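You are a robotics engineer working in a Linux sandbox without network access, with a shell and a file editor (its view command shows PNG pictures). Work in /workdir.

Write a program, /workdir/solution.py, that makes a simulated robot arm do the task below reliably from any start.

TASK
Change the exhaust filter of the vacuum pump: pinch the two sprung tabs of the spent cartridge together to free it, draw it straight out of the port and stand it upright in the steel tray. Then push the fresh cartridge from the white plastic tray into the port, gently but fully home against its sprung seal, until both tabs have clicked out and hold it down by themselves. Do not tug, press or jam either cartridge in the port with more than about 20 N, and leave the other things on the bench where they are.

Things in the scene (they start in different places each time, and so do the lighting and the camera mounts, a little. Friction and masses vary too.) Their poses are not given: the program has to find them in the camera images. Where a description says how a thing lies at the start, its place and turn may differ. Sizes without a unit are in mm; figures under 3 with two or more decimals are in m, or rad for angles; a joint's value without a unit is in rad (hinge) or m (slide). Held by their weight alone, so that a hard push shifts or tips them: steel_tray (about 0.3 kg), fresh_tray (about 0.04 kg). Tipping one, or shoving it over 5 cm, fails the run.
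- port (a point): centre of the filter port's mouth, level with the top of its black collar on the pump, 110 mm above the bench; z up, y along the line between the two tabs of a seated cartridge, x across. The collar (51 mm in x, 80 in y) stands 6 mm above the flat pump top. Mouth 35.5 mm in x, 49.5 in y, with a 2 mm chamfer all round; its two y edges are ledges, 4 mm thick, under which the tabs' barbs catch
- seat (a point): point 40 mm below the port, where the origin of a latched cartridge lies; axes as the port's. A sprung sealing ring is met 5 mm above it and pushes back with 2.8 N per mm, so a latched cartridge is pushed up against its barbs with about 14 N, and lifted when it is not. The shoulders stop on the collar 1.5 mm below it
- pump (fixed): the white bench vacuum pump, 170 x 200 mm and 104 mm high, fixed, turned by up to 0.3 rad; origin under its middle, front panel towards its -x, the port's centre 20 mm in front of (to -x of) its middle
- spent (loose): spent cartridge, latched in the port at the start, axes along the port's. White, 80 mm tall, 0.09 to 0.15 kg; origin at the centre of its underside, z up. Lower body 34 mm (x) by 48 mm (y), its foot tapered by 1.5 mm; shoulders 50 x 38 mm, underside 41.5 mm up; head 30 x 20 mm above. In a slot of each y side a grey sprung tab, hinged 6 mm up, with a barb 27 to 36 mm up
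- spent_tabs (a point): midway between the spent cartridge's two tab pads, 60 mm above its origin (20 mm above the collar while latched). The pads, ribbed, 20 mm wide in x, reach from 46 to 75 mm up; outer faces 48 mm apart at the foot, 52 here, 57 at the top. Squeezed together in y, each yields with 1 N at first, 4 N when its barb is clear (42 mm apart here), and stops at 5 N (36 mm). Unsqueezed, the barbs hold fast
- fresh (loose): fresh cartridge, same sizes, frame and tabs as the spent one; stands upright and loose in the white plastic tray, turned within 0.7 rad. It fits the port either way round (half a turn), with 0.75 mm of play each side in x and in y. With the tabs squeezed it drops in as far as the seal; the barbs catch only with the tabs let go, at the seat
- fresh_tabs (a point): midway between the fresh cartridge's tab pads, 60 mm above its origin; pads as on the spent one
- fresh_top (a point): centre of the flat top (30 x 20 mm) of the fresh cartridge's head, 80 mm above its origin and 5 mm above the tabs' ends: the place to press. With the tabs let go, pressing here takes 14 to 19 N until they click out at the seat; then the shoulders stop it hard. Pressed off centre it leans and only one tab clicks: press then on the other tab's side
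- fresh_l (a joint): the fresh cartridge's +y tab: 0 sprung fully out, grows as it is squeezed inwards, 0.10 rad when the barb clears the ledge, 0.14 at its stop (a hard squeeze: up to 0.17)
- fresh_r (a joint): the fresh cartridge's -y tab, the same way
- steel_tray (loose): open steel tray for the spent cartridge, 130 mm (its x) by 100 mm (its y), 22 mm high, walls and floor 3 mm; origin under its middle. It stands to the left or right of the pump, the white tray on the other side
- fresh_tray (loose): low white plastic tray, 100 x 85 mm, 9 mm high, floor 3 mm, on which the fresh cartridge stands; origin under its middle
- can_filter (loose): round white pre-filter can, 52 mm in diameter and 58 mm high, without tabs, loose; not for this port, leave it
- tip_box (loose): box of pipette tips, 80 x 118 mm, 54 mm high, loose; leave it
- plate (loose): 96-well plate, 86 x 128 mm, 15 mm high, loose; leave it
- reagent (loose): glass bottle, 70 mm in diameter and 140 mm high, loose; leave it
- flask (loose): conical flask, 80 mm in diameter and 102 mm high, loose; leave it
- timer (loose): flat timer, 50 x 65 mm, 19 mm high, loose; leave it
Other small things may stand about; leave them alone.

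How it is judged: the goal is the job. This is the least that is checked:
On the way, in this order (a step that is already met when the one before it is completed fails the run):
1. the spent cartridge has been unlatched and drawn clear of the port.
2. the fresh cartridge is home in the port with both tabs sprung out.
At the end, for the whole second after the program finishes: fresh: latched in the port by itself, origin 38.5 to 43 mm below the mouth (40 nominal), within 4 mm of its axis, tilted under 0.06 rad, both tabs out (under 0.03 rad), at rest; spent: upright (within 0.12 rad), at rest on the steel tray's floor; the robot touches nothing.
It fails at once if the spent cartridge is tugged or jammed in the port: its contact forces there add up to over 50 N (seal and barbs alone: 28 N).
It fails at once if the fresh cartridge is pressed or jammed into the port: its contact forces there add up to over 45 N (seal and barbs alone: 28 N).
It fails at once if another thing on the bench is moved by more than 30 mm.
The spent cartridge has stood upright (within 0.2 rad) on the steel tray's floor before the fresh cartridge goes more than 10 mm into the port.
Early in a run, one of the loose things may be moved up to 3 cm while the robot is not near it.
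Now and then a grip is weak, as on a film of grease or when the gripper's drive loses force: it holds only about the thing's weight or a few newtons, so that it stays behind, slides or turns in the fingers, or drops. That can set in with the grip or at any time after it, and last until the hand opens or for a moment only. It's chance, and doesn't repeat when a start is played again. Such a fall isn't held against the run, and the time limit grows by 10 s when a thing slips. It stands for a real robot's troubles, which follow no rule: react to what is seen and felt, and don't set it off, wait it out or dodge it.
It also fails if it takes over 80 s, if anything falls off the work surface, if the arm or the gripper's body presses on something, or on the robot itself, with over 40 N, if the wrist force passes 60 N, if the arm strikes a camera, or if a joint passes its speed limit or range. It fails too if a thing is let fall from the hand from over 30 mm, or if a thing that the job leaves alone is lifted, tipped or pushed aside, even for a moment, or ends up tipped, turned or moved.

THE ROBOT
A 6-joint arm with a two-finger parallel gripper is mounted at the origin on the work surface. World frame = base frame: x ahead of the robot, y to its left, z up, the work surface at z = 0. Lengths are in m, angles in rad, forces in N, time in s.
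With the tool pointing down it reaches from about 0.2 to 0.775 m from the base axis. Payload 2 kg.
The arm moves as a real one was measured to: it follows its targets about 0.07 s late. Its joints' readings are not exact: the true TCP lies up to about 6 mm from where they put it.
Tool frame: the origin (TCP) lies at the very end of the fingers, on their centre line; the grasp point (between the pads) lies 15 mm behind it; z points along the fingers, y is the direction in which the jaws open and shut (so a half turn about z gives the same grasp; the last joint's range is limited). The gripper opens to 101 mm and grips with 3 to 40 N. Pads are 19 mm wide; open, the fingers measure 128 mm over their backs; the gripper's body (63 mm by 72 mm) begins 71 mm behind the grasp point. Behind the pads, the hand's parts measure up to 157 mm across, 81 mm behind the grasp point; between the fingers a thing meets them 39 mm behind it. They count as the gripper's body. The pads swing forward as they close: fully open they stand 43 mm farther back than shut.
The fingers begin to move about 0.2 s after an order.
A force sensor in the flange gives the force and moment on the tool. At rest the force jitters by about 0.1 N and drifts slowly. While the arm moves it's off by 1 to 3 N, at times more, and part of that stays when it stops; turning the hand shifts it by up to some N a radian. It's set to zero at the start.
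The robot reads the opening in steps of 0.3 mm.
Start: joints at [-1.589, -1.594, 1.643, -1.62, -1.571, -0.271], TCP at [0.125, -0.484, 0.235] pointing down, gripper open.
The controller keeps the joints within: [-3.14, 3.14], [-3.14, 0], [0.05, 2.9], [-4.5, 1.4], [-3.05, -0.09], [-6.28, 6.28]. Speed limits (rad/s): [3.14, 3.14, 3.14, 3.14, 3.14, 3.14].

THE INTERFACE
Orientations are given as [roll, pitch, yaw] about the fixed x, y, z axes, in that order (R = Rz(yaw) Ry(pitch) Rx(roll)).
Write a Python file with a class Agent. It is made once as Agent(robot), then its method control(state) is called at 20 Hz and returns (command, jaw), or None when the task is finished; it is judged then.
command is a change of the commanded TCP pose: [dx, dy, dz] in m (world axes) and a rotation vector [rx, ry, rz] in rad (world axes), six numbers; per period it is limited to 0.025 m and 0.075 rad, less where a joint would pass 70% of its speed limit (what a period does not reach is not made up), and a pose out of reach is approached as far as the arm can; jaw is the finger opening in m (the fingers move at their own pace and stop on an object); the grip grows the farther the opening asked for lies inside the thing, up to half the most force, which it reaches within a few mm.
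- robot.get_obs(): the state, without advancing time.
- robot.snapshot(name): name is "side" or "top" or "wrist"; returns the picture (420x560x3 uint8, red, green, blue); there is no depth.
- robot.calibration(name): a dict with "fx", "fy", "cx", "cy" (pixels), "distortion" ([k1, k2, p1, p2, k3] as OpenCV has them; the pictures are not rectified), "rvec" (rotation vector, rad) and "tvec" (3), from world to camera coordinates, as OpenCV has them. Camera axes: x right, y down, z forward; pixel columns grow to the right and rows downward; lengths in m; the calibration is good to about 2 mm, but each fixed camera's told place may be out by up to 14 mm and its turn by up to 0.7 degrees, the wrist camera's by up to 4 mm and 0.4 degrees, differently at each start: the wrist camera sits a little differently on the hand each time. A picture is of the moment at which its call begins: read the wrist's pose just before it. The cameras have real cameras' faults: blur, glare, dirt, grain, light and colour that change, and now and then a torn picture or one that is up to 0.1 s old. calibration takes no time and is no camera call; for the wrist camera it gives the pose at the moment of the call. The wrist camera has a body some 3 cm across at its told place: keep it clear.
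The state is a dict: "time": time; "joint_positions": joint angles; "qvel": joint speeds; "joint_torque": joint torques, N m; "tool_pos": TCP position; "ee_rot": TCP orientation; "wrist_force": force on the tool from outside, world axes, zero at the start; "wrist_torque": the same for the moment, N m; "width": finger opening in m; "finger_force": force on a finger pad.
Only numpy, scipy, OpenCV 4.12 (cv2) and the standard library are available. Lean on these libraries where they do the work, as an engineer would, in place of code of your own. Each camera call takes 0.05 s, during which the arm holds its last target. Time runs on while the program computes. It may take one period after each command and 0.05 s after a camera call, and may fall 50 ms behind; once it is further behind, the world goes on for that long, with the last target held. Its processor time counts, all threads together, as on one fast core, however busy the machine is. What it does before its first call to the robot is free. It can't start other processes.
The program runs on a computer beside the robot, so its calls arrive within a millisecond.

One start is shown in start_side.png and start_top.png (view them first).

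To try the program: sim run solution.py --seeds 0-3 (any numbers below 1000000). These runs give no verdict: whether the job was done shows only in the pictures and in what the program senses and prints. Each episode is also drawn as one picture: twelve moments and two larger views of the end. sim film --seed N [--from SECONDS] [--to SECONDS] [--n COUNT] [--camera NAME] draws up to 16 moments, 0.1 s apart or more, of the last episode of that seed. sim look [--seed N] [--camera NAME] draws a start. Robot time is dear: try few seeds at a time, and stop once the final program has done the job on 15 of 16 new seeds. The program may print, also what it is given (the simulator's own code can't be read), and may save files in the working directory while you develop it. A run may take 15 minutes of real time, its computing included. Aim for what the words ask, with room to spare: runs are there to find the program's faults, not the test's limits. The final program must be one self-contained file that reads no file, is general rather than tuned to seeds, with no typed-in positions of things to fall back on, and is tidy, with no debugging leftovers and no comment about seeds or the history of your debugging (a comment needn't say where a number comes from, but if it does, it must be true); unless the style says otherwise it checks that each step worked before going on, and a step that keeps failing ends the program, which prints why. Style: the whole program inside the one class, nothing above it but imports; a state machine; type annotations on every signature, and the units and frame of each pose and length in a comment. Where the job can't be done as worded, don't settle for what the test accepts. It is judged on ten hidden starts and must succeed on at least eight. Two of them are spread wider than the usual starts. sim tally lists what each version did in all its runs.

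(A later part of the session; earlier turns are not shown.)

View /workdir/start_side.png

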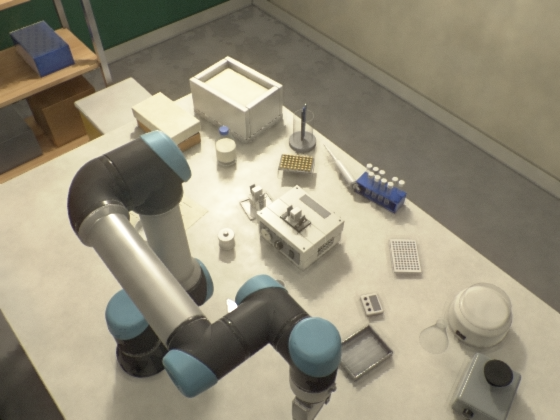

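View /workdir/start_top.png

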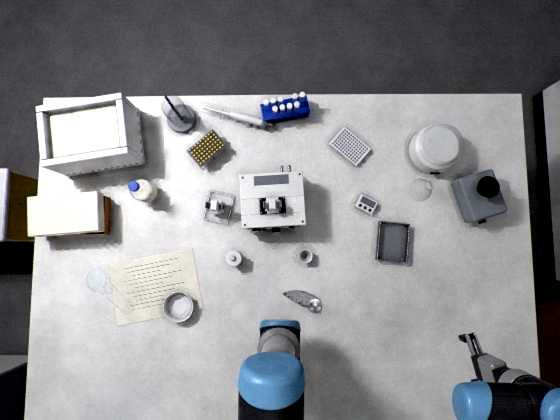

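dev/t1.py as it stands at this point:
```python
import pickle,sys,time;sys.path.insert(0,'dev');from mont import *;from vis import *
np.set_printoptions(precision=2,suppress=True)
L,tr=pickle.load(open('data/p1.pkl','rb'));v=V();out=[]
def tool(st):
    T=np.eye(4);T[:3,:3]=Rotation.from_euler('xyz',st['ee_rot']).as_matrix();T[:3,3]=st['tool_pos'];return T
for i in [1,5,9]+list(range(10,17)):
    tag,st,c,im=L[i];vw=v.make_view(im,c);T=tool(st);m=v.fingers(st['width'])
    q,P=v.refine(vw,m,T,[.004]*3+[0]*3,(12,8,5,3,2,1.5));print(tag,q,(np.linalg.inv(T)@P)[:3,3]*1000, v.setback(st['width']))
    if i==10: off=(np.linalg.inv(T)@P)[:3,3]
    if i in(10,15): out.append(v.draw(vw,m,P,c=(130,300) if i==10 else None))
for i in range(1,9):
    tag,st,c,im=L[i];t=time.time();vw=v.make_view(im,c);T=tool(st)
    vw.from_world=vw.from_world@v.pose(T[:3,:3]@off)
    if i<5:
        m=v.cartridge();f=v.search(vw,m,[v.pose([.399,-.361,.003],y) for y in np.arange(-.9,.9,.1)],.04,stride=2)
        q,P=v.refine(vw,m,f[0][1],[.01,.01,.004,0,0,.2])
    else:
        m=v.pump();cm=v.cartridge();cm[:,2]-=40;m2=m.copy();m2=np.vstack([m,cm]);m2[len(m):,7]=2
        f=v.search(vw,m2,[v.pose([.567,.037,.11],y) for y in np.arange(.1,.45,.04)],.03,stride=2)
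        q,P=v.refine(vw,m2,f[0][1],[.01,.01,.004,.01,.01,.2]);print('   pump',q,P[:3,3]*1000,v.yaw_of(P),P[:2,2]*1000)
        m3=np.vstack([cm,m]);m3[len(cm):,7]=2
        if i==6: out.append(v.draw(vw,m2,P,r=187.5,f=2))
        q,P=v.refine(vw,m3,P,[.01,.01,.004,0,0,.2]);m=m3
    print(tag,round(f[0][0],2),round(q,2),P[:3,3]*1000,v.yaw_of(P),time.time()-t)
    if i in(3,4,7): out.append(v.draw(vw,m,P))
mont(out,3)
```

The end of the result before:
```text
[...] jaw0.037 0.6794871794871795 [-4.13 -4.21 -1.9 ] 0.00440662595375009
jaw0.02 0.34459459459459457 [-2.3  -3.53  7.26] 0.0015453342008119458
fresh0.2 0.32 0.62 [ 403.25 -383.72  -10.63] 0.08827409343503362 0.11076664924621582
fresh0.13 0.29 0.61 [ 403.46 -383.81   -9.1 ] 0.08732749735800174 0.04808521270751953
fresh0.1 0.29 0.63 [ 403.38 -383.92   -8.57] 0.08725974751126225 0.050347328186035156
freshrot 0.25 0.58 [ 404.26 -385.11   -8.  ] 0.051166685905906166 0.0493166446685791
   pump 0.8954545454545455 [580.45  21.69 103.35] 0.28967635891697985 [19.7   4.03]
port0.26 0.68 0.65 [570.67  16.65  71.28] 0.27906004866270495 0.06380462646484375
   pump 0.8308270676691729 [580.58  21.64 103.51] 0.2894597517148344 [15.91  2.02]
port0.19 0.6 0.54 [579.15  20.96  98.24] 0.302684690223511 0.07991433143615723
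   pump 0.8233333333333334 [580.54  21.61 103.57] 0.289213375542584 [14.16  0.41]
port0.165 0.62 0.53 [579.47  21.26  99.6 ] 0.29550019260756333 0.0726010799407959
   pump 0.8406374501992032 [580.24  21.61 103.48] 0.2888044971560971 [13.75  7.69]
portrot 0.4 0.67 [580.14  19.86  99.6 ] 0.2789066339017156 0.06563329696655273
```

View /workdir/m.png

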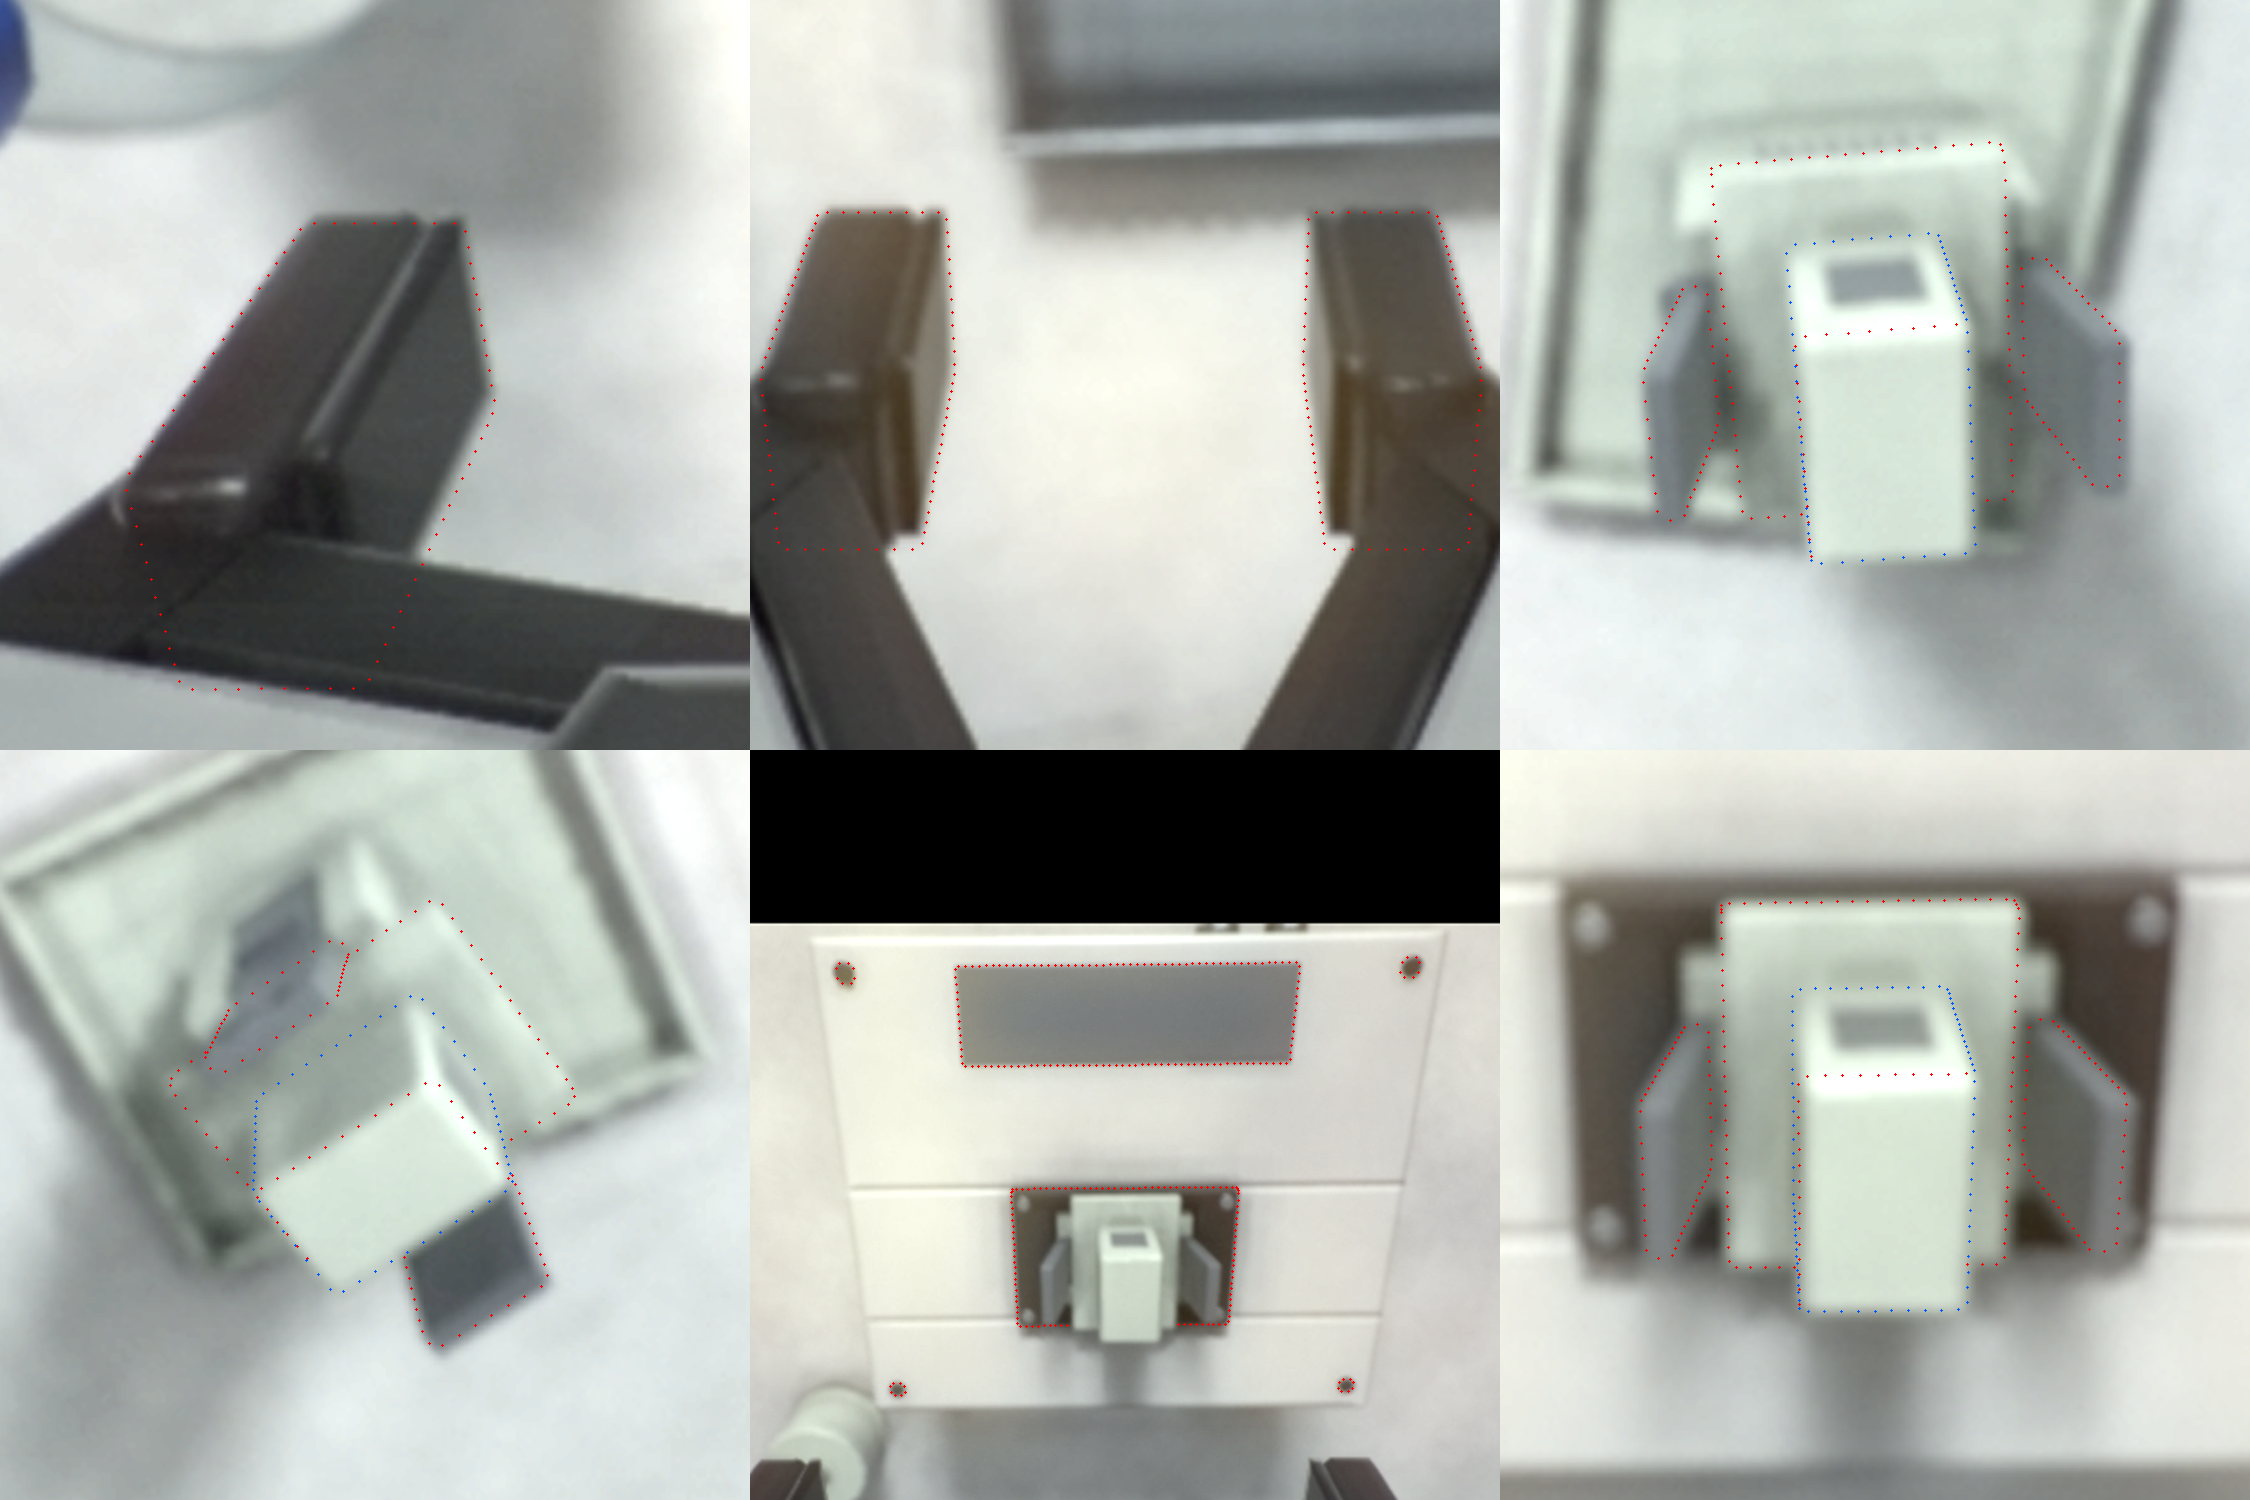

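```bash
cd /workdir; cat > dev/t2.py <<'E'
exec(open('dev/t1.py').read().split('for i in [1,5')[0])
from scipy.optimize import minimize
def resp(vw,m,P):
    pts,uv,n,sg=v.outline(vw,m,P,1.5);g=uv[:,None].astype('float32')
    from scipy.ndimage import map_coordinates as mc
    s=mc(vw.gx,uv.T[::-1],order=1)*n[:,0]+mc(vw.gy,uv.T[::-1],order=1)*n[:,1];s=np.where(sg,s,abs(s))
    return np.mean(s/(abs(s)+.08))
F=[(v.make_view(L[i][3],L[i][2]),tool(L[i][1]),L[i][1]['width']) for i in (9,10,11,12,13,14,15,16)]
def fm(p,w):
    h0=p[6]/1000;Ln=p[7]/1000;back=1000*(np.sqrt(Ln**2-h0**2)-np.sqrt(Ln**2-(h0+w/2)**2))
    return np.array([[0,s*(w*500+p[8]+p[3]/2),-back-p[5]/2,p[4],p[3],p[5],0,-1] for s in (1,-1)])
def c(p): return -np.mean([resp(vw,fm(p,w),T@v.pose(p[:3]/1000)) for vw,T,w in F])
p=np.array([-4,-4.2,-2.5,12.7,19,28,3.3,55,0]);print(c(p))
r=minimize(c,p,method='Nelder-Mead',options=dict(initial_simplex=np.vstack([p,p+np.eye(9)*.4]),maxfev=900));print(r.x,r.fun,[fm(r.x,w)[0,2]+r.x[5]/2 for w in (.1008,.07,.037)])
off=r.x[:3]/1000
for vw,T,w in F: print(w,(np.linalg.inv(T)@v.refine(vw,fm(r.x,w),T@v.pose(off),[.004]*3+[0]*3)[1])[:3,3]*1000)
G=[]
for i in range(1,9):
    tag,st,cc,im=L[i];vw=v.make_view(im,cc);T=tool(st);vw.from_world=vw.from_world@v.pose(T[:3,:3]@off)
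    if i>4:
        m=v.pump();cm=v.cartridge();cm[:,2]-=40;m2=np.vstack([m,cm]);m2[len(m):,7]=2
        q,P=v.refine(vw,m2,v.pose([.5805,.0216,.1035],.289),[.01,.01,.004,.01,.01,.2]);print(P[:3,3]*1000,P[:2,2]*1000);P=P@v.pose([0,0,-.04])
        G.append((vw,P))
        if i>5: out.append(v.draw(vw,v.cartridge(),P))
def cm(p):
    rows=[[0,0,80,p[0],p[1],0,0,1],[0,0,(80+p[2])/2,p[0],p[1],80-p[2],0,0],[0,0,(41.5+p[2])/2,p[3],p[4],p[2]-41.5,0,1],[0,0,20.75,34,48,41.5,0,2],[15,0,p[5],0,p[6],p[7],0,-1]]
    return np.array(rows)
def c(p): return -np.mean([resp(vw,cm(p),P@v.pose([p[8]/1000,p[9]/1000,0])) for vw,P in G])
p=np.array([29.5,19.5,46,49.5,37.5,63,13,16,0,0]);print(c(p))
r=minimize(c,p,method='Nelder-Mead',options=dict(initial_simplex=np.vstack([p,p+np.eye(10)*.6]),maxfev=1200));print(r.x,r.fun)
for vw,P in G[1:]: out.append(v.draw(vw,cm(r.x),P@v.pose([r.x[8]/1000,r.x[9]/1000,0])))
mont(out,3)
E
python3 dev/t2.py
```

View /workdir/m.png

```text
-0.4676915812751534
[-2.84 -4.07 -2.37 12.55 17.14 30.86  3.13 54.58  0.09] -0.5185637116330657 [np.float64(-43.81377584599966), np.float64(-15.434699833630578), np.float64(-4.377973383994135)]
0.100804 [-2.8  -4.09 -1.91]
0.100804 [-2.82 -4.07 -2.23]
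0.080069 [-3.11 -4.03 -2.39]
0.069861 [-2.84 -4.04 -2.97]
0.059972 [-2.84 -4.09 -2.9 ]
0.050083 [-2.8  -4.12 -2.65]
0.037004 [-2.43 -4.11 -3.27]
0.020097 [-2.15 -4.11 -3.86]
[579.2   21.32 103.99] [19.75  4.07]
[579.34  21.28 104.12] [16.46  2.32]
[579.28  21.25 104.2 ] [13.97  0.47]
[579.86  20.35 104.15] [13.32  7.27]
-0.4552937111328579
[29.6  18.26 47.33 48.55 37.42 64.64 10.92 15.5   0.46 -0.07] -0.48281243608922664
```

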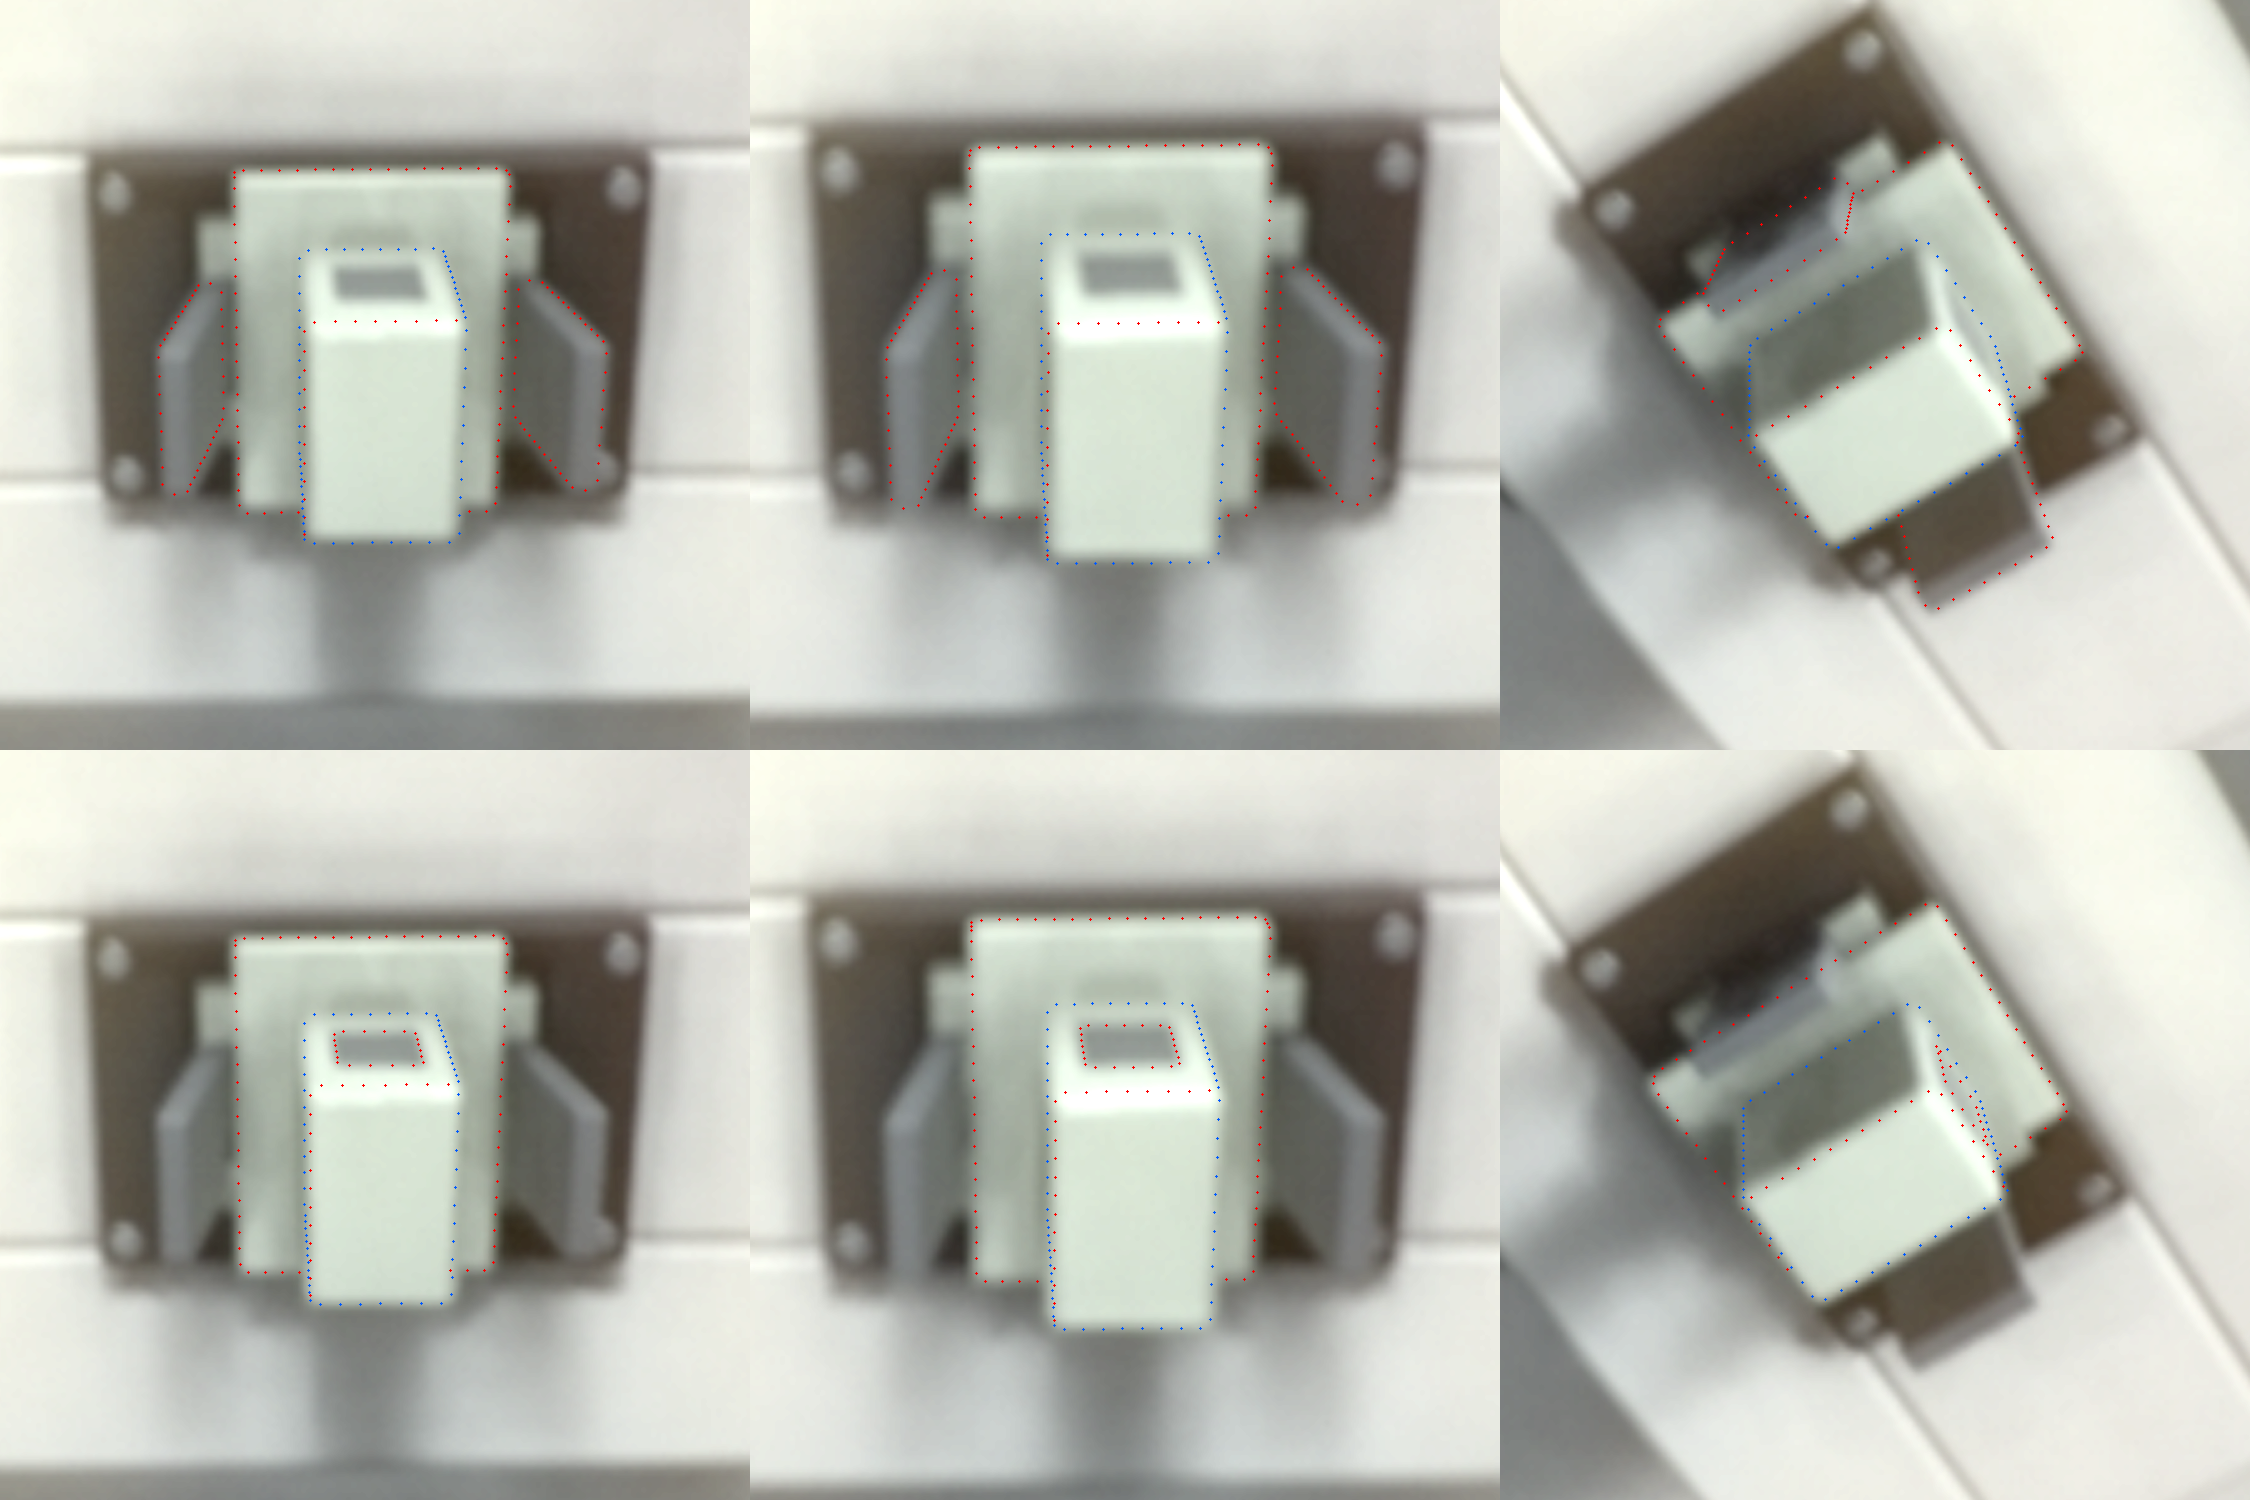

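```bash
cd /workdir; cat > dev/t3.py <<'E'
exec(open('dev/t1.py').read().split('for i in [1,5')[0])
c=L[0][2]
steel=np.array([[0,0,11,130,100,22,0,-1.]])
white=np.array([[0,0,7,99,84,0,0,-1.],[0,0,5,82,67,0,0,1]])
def scan(vw,m,xs,ys,z,yaws,tile=.16):
    f=[]
    for x in xs:
        for y in ys: f+=v.search(vw,m,[v.pose([x,y,z],a) for a in yaws],tile*.55,spacing=3)[:3]
    f=[f[i] for i in np.argsort([-a[0] for a in f])];o=[]
    for s,P in f:
        if all(np.linalg.norm(P[:2,3]-Q[:2,3])>.05 for _,Q in o): o.append((s,P))
    return o
ims=[]
for i in [1,2,3,4,5,6]+list(range(8,44)):
    im=cv2.imread(f'pics/look_{i}.png')[:,:,::-1].copy();t=time.time();vw=v.make_view(im,c,.7)
    p=scan(vw,v.pump(),[.36,.52,.68],[-.16,0,.16],.11,np.arange(-.5,.51,.1))
    ys=np.arange(-.48,.5,.16)
    s=scan(vw,steel,[.32,.48,.64],ys,0,np.arange(-.9,.91,.1))
    w=scan(vw,white,[.32,.48,.64],ys,0,np.arange(-.96,.97,.12))
    print(i,' | '.join(f'{a[0][0]:.2f} {a[1][0]:.2f} {a[0][1][:2,3]} {v.yaw_of(a[0][1]):.1f}' for a in (p,s,w)),round(time.time()-t,2))
    for a,m,col in ((p,v.pump(),(255,0,0)),(s,steel,(0,255,0)),(w,white,(0,0,255))):
        for u in v.outline(vw,m,a[0][1],3)[1]: im[int(u[1]+.5),int(u[0]+.5)]=col
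    ims.append(im[115:305,120:440])
mont(ims,6)
E
python3 dev/t3.py
```

View /workdir/m.png

```text
1 0.56 0.32 [0.57 0.04] 0.3 | 0.79 0.52 [0.56 0.36] -0.0 | 0.43 0.38 [ 0.4  -0.36] -0.1 0.5
2 0.65 0.33 [0.55 0.02] -0.3 | 0.71 0.58 [ 0.58 -0.22] -0.3 | 0.42 0.38 [ 0.73 -0.25] -0.4 0.43
3 0.70 0.38 [ 0.55 -0.02] -0.0 | 0.76 0.75 [0.56 0.55] -0.0 | 0.42 0.31 [ 0.41 -0.24] 0.0 0.42
4 0.63 0.35 [0.61 0.01] -0.3 | 0.74 0.60 [0.54 0.21] -0.0 | 0.43 0.37 [ 0.7  -0.25] -0.2 0.41
5 0.54 0.28 [0.61 0.04] -0.1 | 0.63 0.54 [ 0.45 -0.13] -0.2 | 0.30 0.29 [ 0.46 -0.13] -0.1 0.41
6 0.61 0.28 [0.57 0.01] -0.1 | 0.61 0.56 [ 0.32 -0.28] 0.2 | 0.35 0.34 [0.55 0.36] -1.0 0.42
8 0.65 0.31 [0.59 0.02] -0.2 | 0.70 0.69 [0.54 0.31] -0.1 | 0.42 0.39 [ 0.71 -0.28] -0.4 0.41
9 0.61 0.29 [0.56 0.05] 0.1 | 0.72 0.54 [ 0.46 -0.36] -0.2 | 0.41 0.37 [ 0.71 -0.28] -0.7 0.42
10 0.47 0.20 [0.61 0.  ] 0.2 | 0.60 0.46 [ 0.32 -0.36] -0.3 | 0.36 0.27 [ 0.34 -0.36] -0.2 0.43
11 0.53 0.24 [0.64 0.01] -0.3 | 0.70 0.60 [0.58 0.32] -0.1 | 0.36 0.33 [0.56 0.33] -0.1 0.43
12 0.46 0.26 [0.53 0.01] -0.3 | 0.36 0.33 [ 0.57 -0.01] -0.3 | 0.27 0.26 [ 0.3  -0.47] -0.5 0.43
13 0.58 0.35 [0.55 0.05] -0.2 | 0.55 0.52 [0.71 0.23] 0.8 | 0.49 0.45 [ 0.68 -0.29] -0.5 0.43
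14 0.52 0.32 [0.62 0.04] -0.2 | 0.56 0.54 [0.56 0.23] 0.2 | 0.42 0.41 [ 0.73 -0.3 ] -0.5 0.43
15 0.51 0.35 [0.62 0.01] 0.2 | 0.61 0.55 [0.58 0.38] -0.3 | 0.39 0.35 [ 0.38 -0.3 ] -0.6 0.43
16 0.65 0.35 [0.6  0.02] -0.3 | 0.59 0.55 [0.6  0.29] 0.2 | 0.45 0.36 [ 0.71 -0.29] -0.5 0.43
17 0.71 0.33 [ 0.57 -0.  ] -0.1 | 0.64 0.55 [0.42 0.35] 0.1 | 0.37 0.35 [ 0.38 -0.41] -0.5 0.43
18 0.59 0.27 [ 0.59 -0.  ] -0.0 | 0.81 0.57 [ 0.51 -0.38] -0.2 | 0.47 0.39 [ 0.73 -0.25] -0.4 0.43
19 0.61 0.31 [0.58 0.02] -0.3 | 0.68 0.48 [0.46 0.22] 0.1 | 0.36 0.27 [0.48 0.23] 0.1 0.43
20 0.65 0.29 [0.56 0.06] -0.3 | 0.68 0.55 [0.51 0.31] -0.1 | 0.46 0.40 [ 0.73 -0.28] -0.5 0.43
21 0.66 0.33 [0.56 0.02] -0.0 | 0.69 0.54 [ 0.35 -0.34] -0.2 | 0.40 0.35 [ 0.37 -0.33] -0.1 0.43
22 0.59 0.40 [0.59 0.05] -0.3 | 0.72 0.56 [ 0.63 -0.21] 0.1 | 0.43 0.39 [0.53 0.29] 0.4 0.43
23 0.61 0.27 [ 0.56 -0.02] 0.1 | 0.67 0.58 [0.54 0.26] -0.3 | 0.45 0.41 [ 0.72 -0.26] -0.5 0.44
24 0.60 0.31 [0.61 0.02] -0.3 | 0.62 0.58 [0.48 0.22] -0.1 | 0.39 0.37 [0.47 0.24] -0.1 0.44
25 0.54 0.26 [ 0.55 -0.01] -0.0 | 0.82 0.71 [ 0.44 -0.36] -0.1 | 0.48 0.47 [ 0.7  -0.28] -0.4 0.43
26 0.57 0.32 [ 0.55 -0.01] -0.1 | 0.66 0.55 [ 0.47 -0.31] 0.3 | 0.34 0.34 [0.54 0.18] -0.4 0.43
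27 0.59 0.29 [ 0.57 -0.01] 0.1 | 0.64 0.55 [0.52 0.37] -0.1 | 0.38 0.32 [0.54 0.38] -0.1 0.43
28 0.57 0.31 [ 0.61 -0.01] -0.1 | 0.63 0.57 [0.47 0.2 ] -0.2 | 0.49 0.38 [ 0.69 -0.24] -0.7 0.44
29 0.63 0.31 [0.59 0.03] -0.3 | 0.68 0.57 [0.5 0.3] 0.2 | 0.42 0.33 [ 0.73 -0.27] -0.2 0.44
30 0.53 0.29 [ 0.53 -0.  ] -0.1 | 0.64 0.58 [0.52 0.37] 0.1 | 0.36 0.34 [ 0.5  -0.07] -0.1 0.44
31 0.54 0.38 [0.53 0.02] 0.1 | 0.59 0.55 [ 0.48 -0.28] 0.1 | 0.46 0.33 [ 0.72 -0.23] -0.1 0.44
32 0.56 0.30 [0.6 0. ] -0.1 | 0.55 0.54 [ 0.65 -0.  ] -0.0 | 0.43 0.37 [ 0.68 -0.23] -0.5 0.43
33 0.70 0.36 [0.56 0.03] -0.1 | 0.75 0.64 [ 0.48 -0.16] -0.0 | 0.40 0.35 [0.6  0.25] -0.2 0.43
34 0.61 0.29 [0.59 0.01] -0.2 | 0.55 0.52 [ 0.64 -0.  ] -0.2 | 0.43 0.34 [0.44 0.23] -0.2 0.43
35 0.60 0.31 [0.52 0.04] -0.0 | 0.69 0.60 [ 0.45 -0.24] -0.0 | 0.53 0.44 [ 0.73 -0.29] -0.5 0.44
36 0.60 0.37 [ 0.56 -0.  ] 0.3 | 0.69 0.57 [ 0.43 -0.2 ] -0.2 | 0.36 0.33 [ 0.72 -0.24] -0.2 0.42
37 0.63 0.38 [0.55 0.03] -0.1 | 0.71 0.56 [0.55 0.25] -0.1 | 0.43 0.42 [ 0.71 -0.28] -0.2 0.42
38 0.63 0.24 [0.58 0.01] 0.1 | 0.57 0.41 [0.64 0.  ] 0.1 | 0.51 0.33 [ 0.73 -0.31] -0.4 0.42
39 0.64 0.31 [ 0.59 -0.02] -0.0 | 0.68 0.59 [0.52 0.22] -0.3 | 0.41 0.38 [ 0.73 -0.28] -0.1 0.42
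40 0.55 0.26 [0.57 0.03] -0.1 | 0.77 0.55 [ 0.38 -0.39] 0.1 | 0.52 0.33 [ 0.39 -0.38] 0.1 0.42
41 0.62 0.26 [0.59 0.02] -0.3 | 0.74 0.59 [ 0.45 -0.39] -0.3 | 0.48 0.37 [ 0.7  -0.24] -0.5 0.42
42 0.50 0.30 [0.64 0.03] 0.2 | 0.54 0.49 [0.69 0.04] 0.2 | 0.40 0.33 [0.55 0.21] 0.2 0.42
43 0.58 0.34 [0.62 0.02] 0.1 | 0.73 0.57 [ 0.37 -0.15] 0.2 | 0.35 0.33 [ 0.39 -0.16] 0.2 0.42
```

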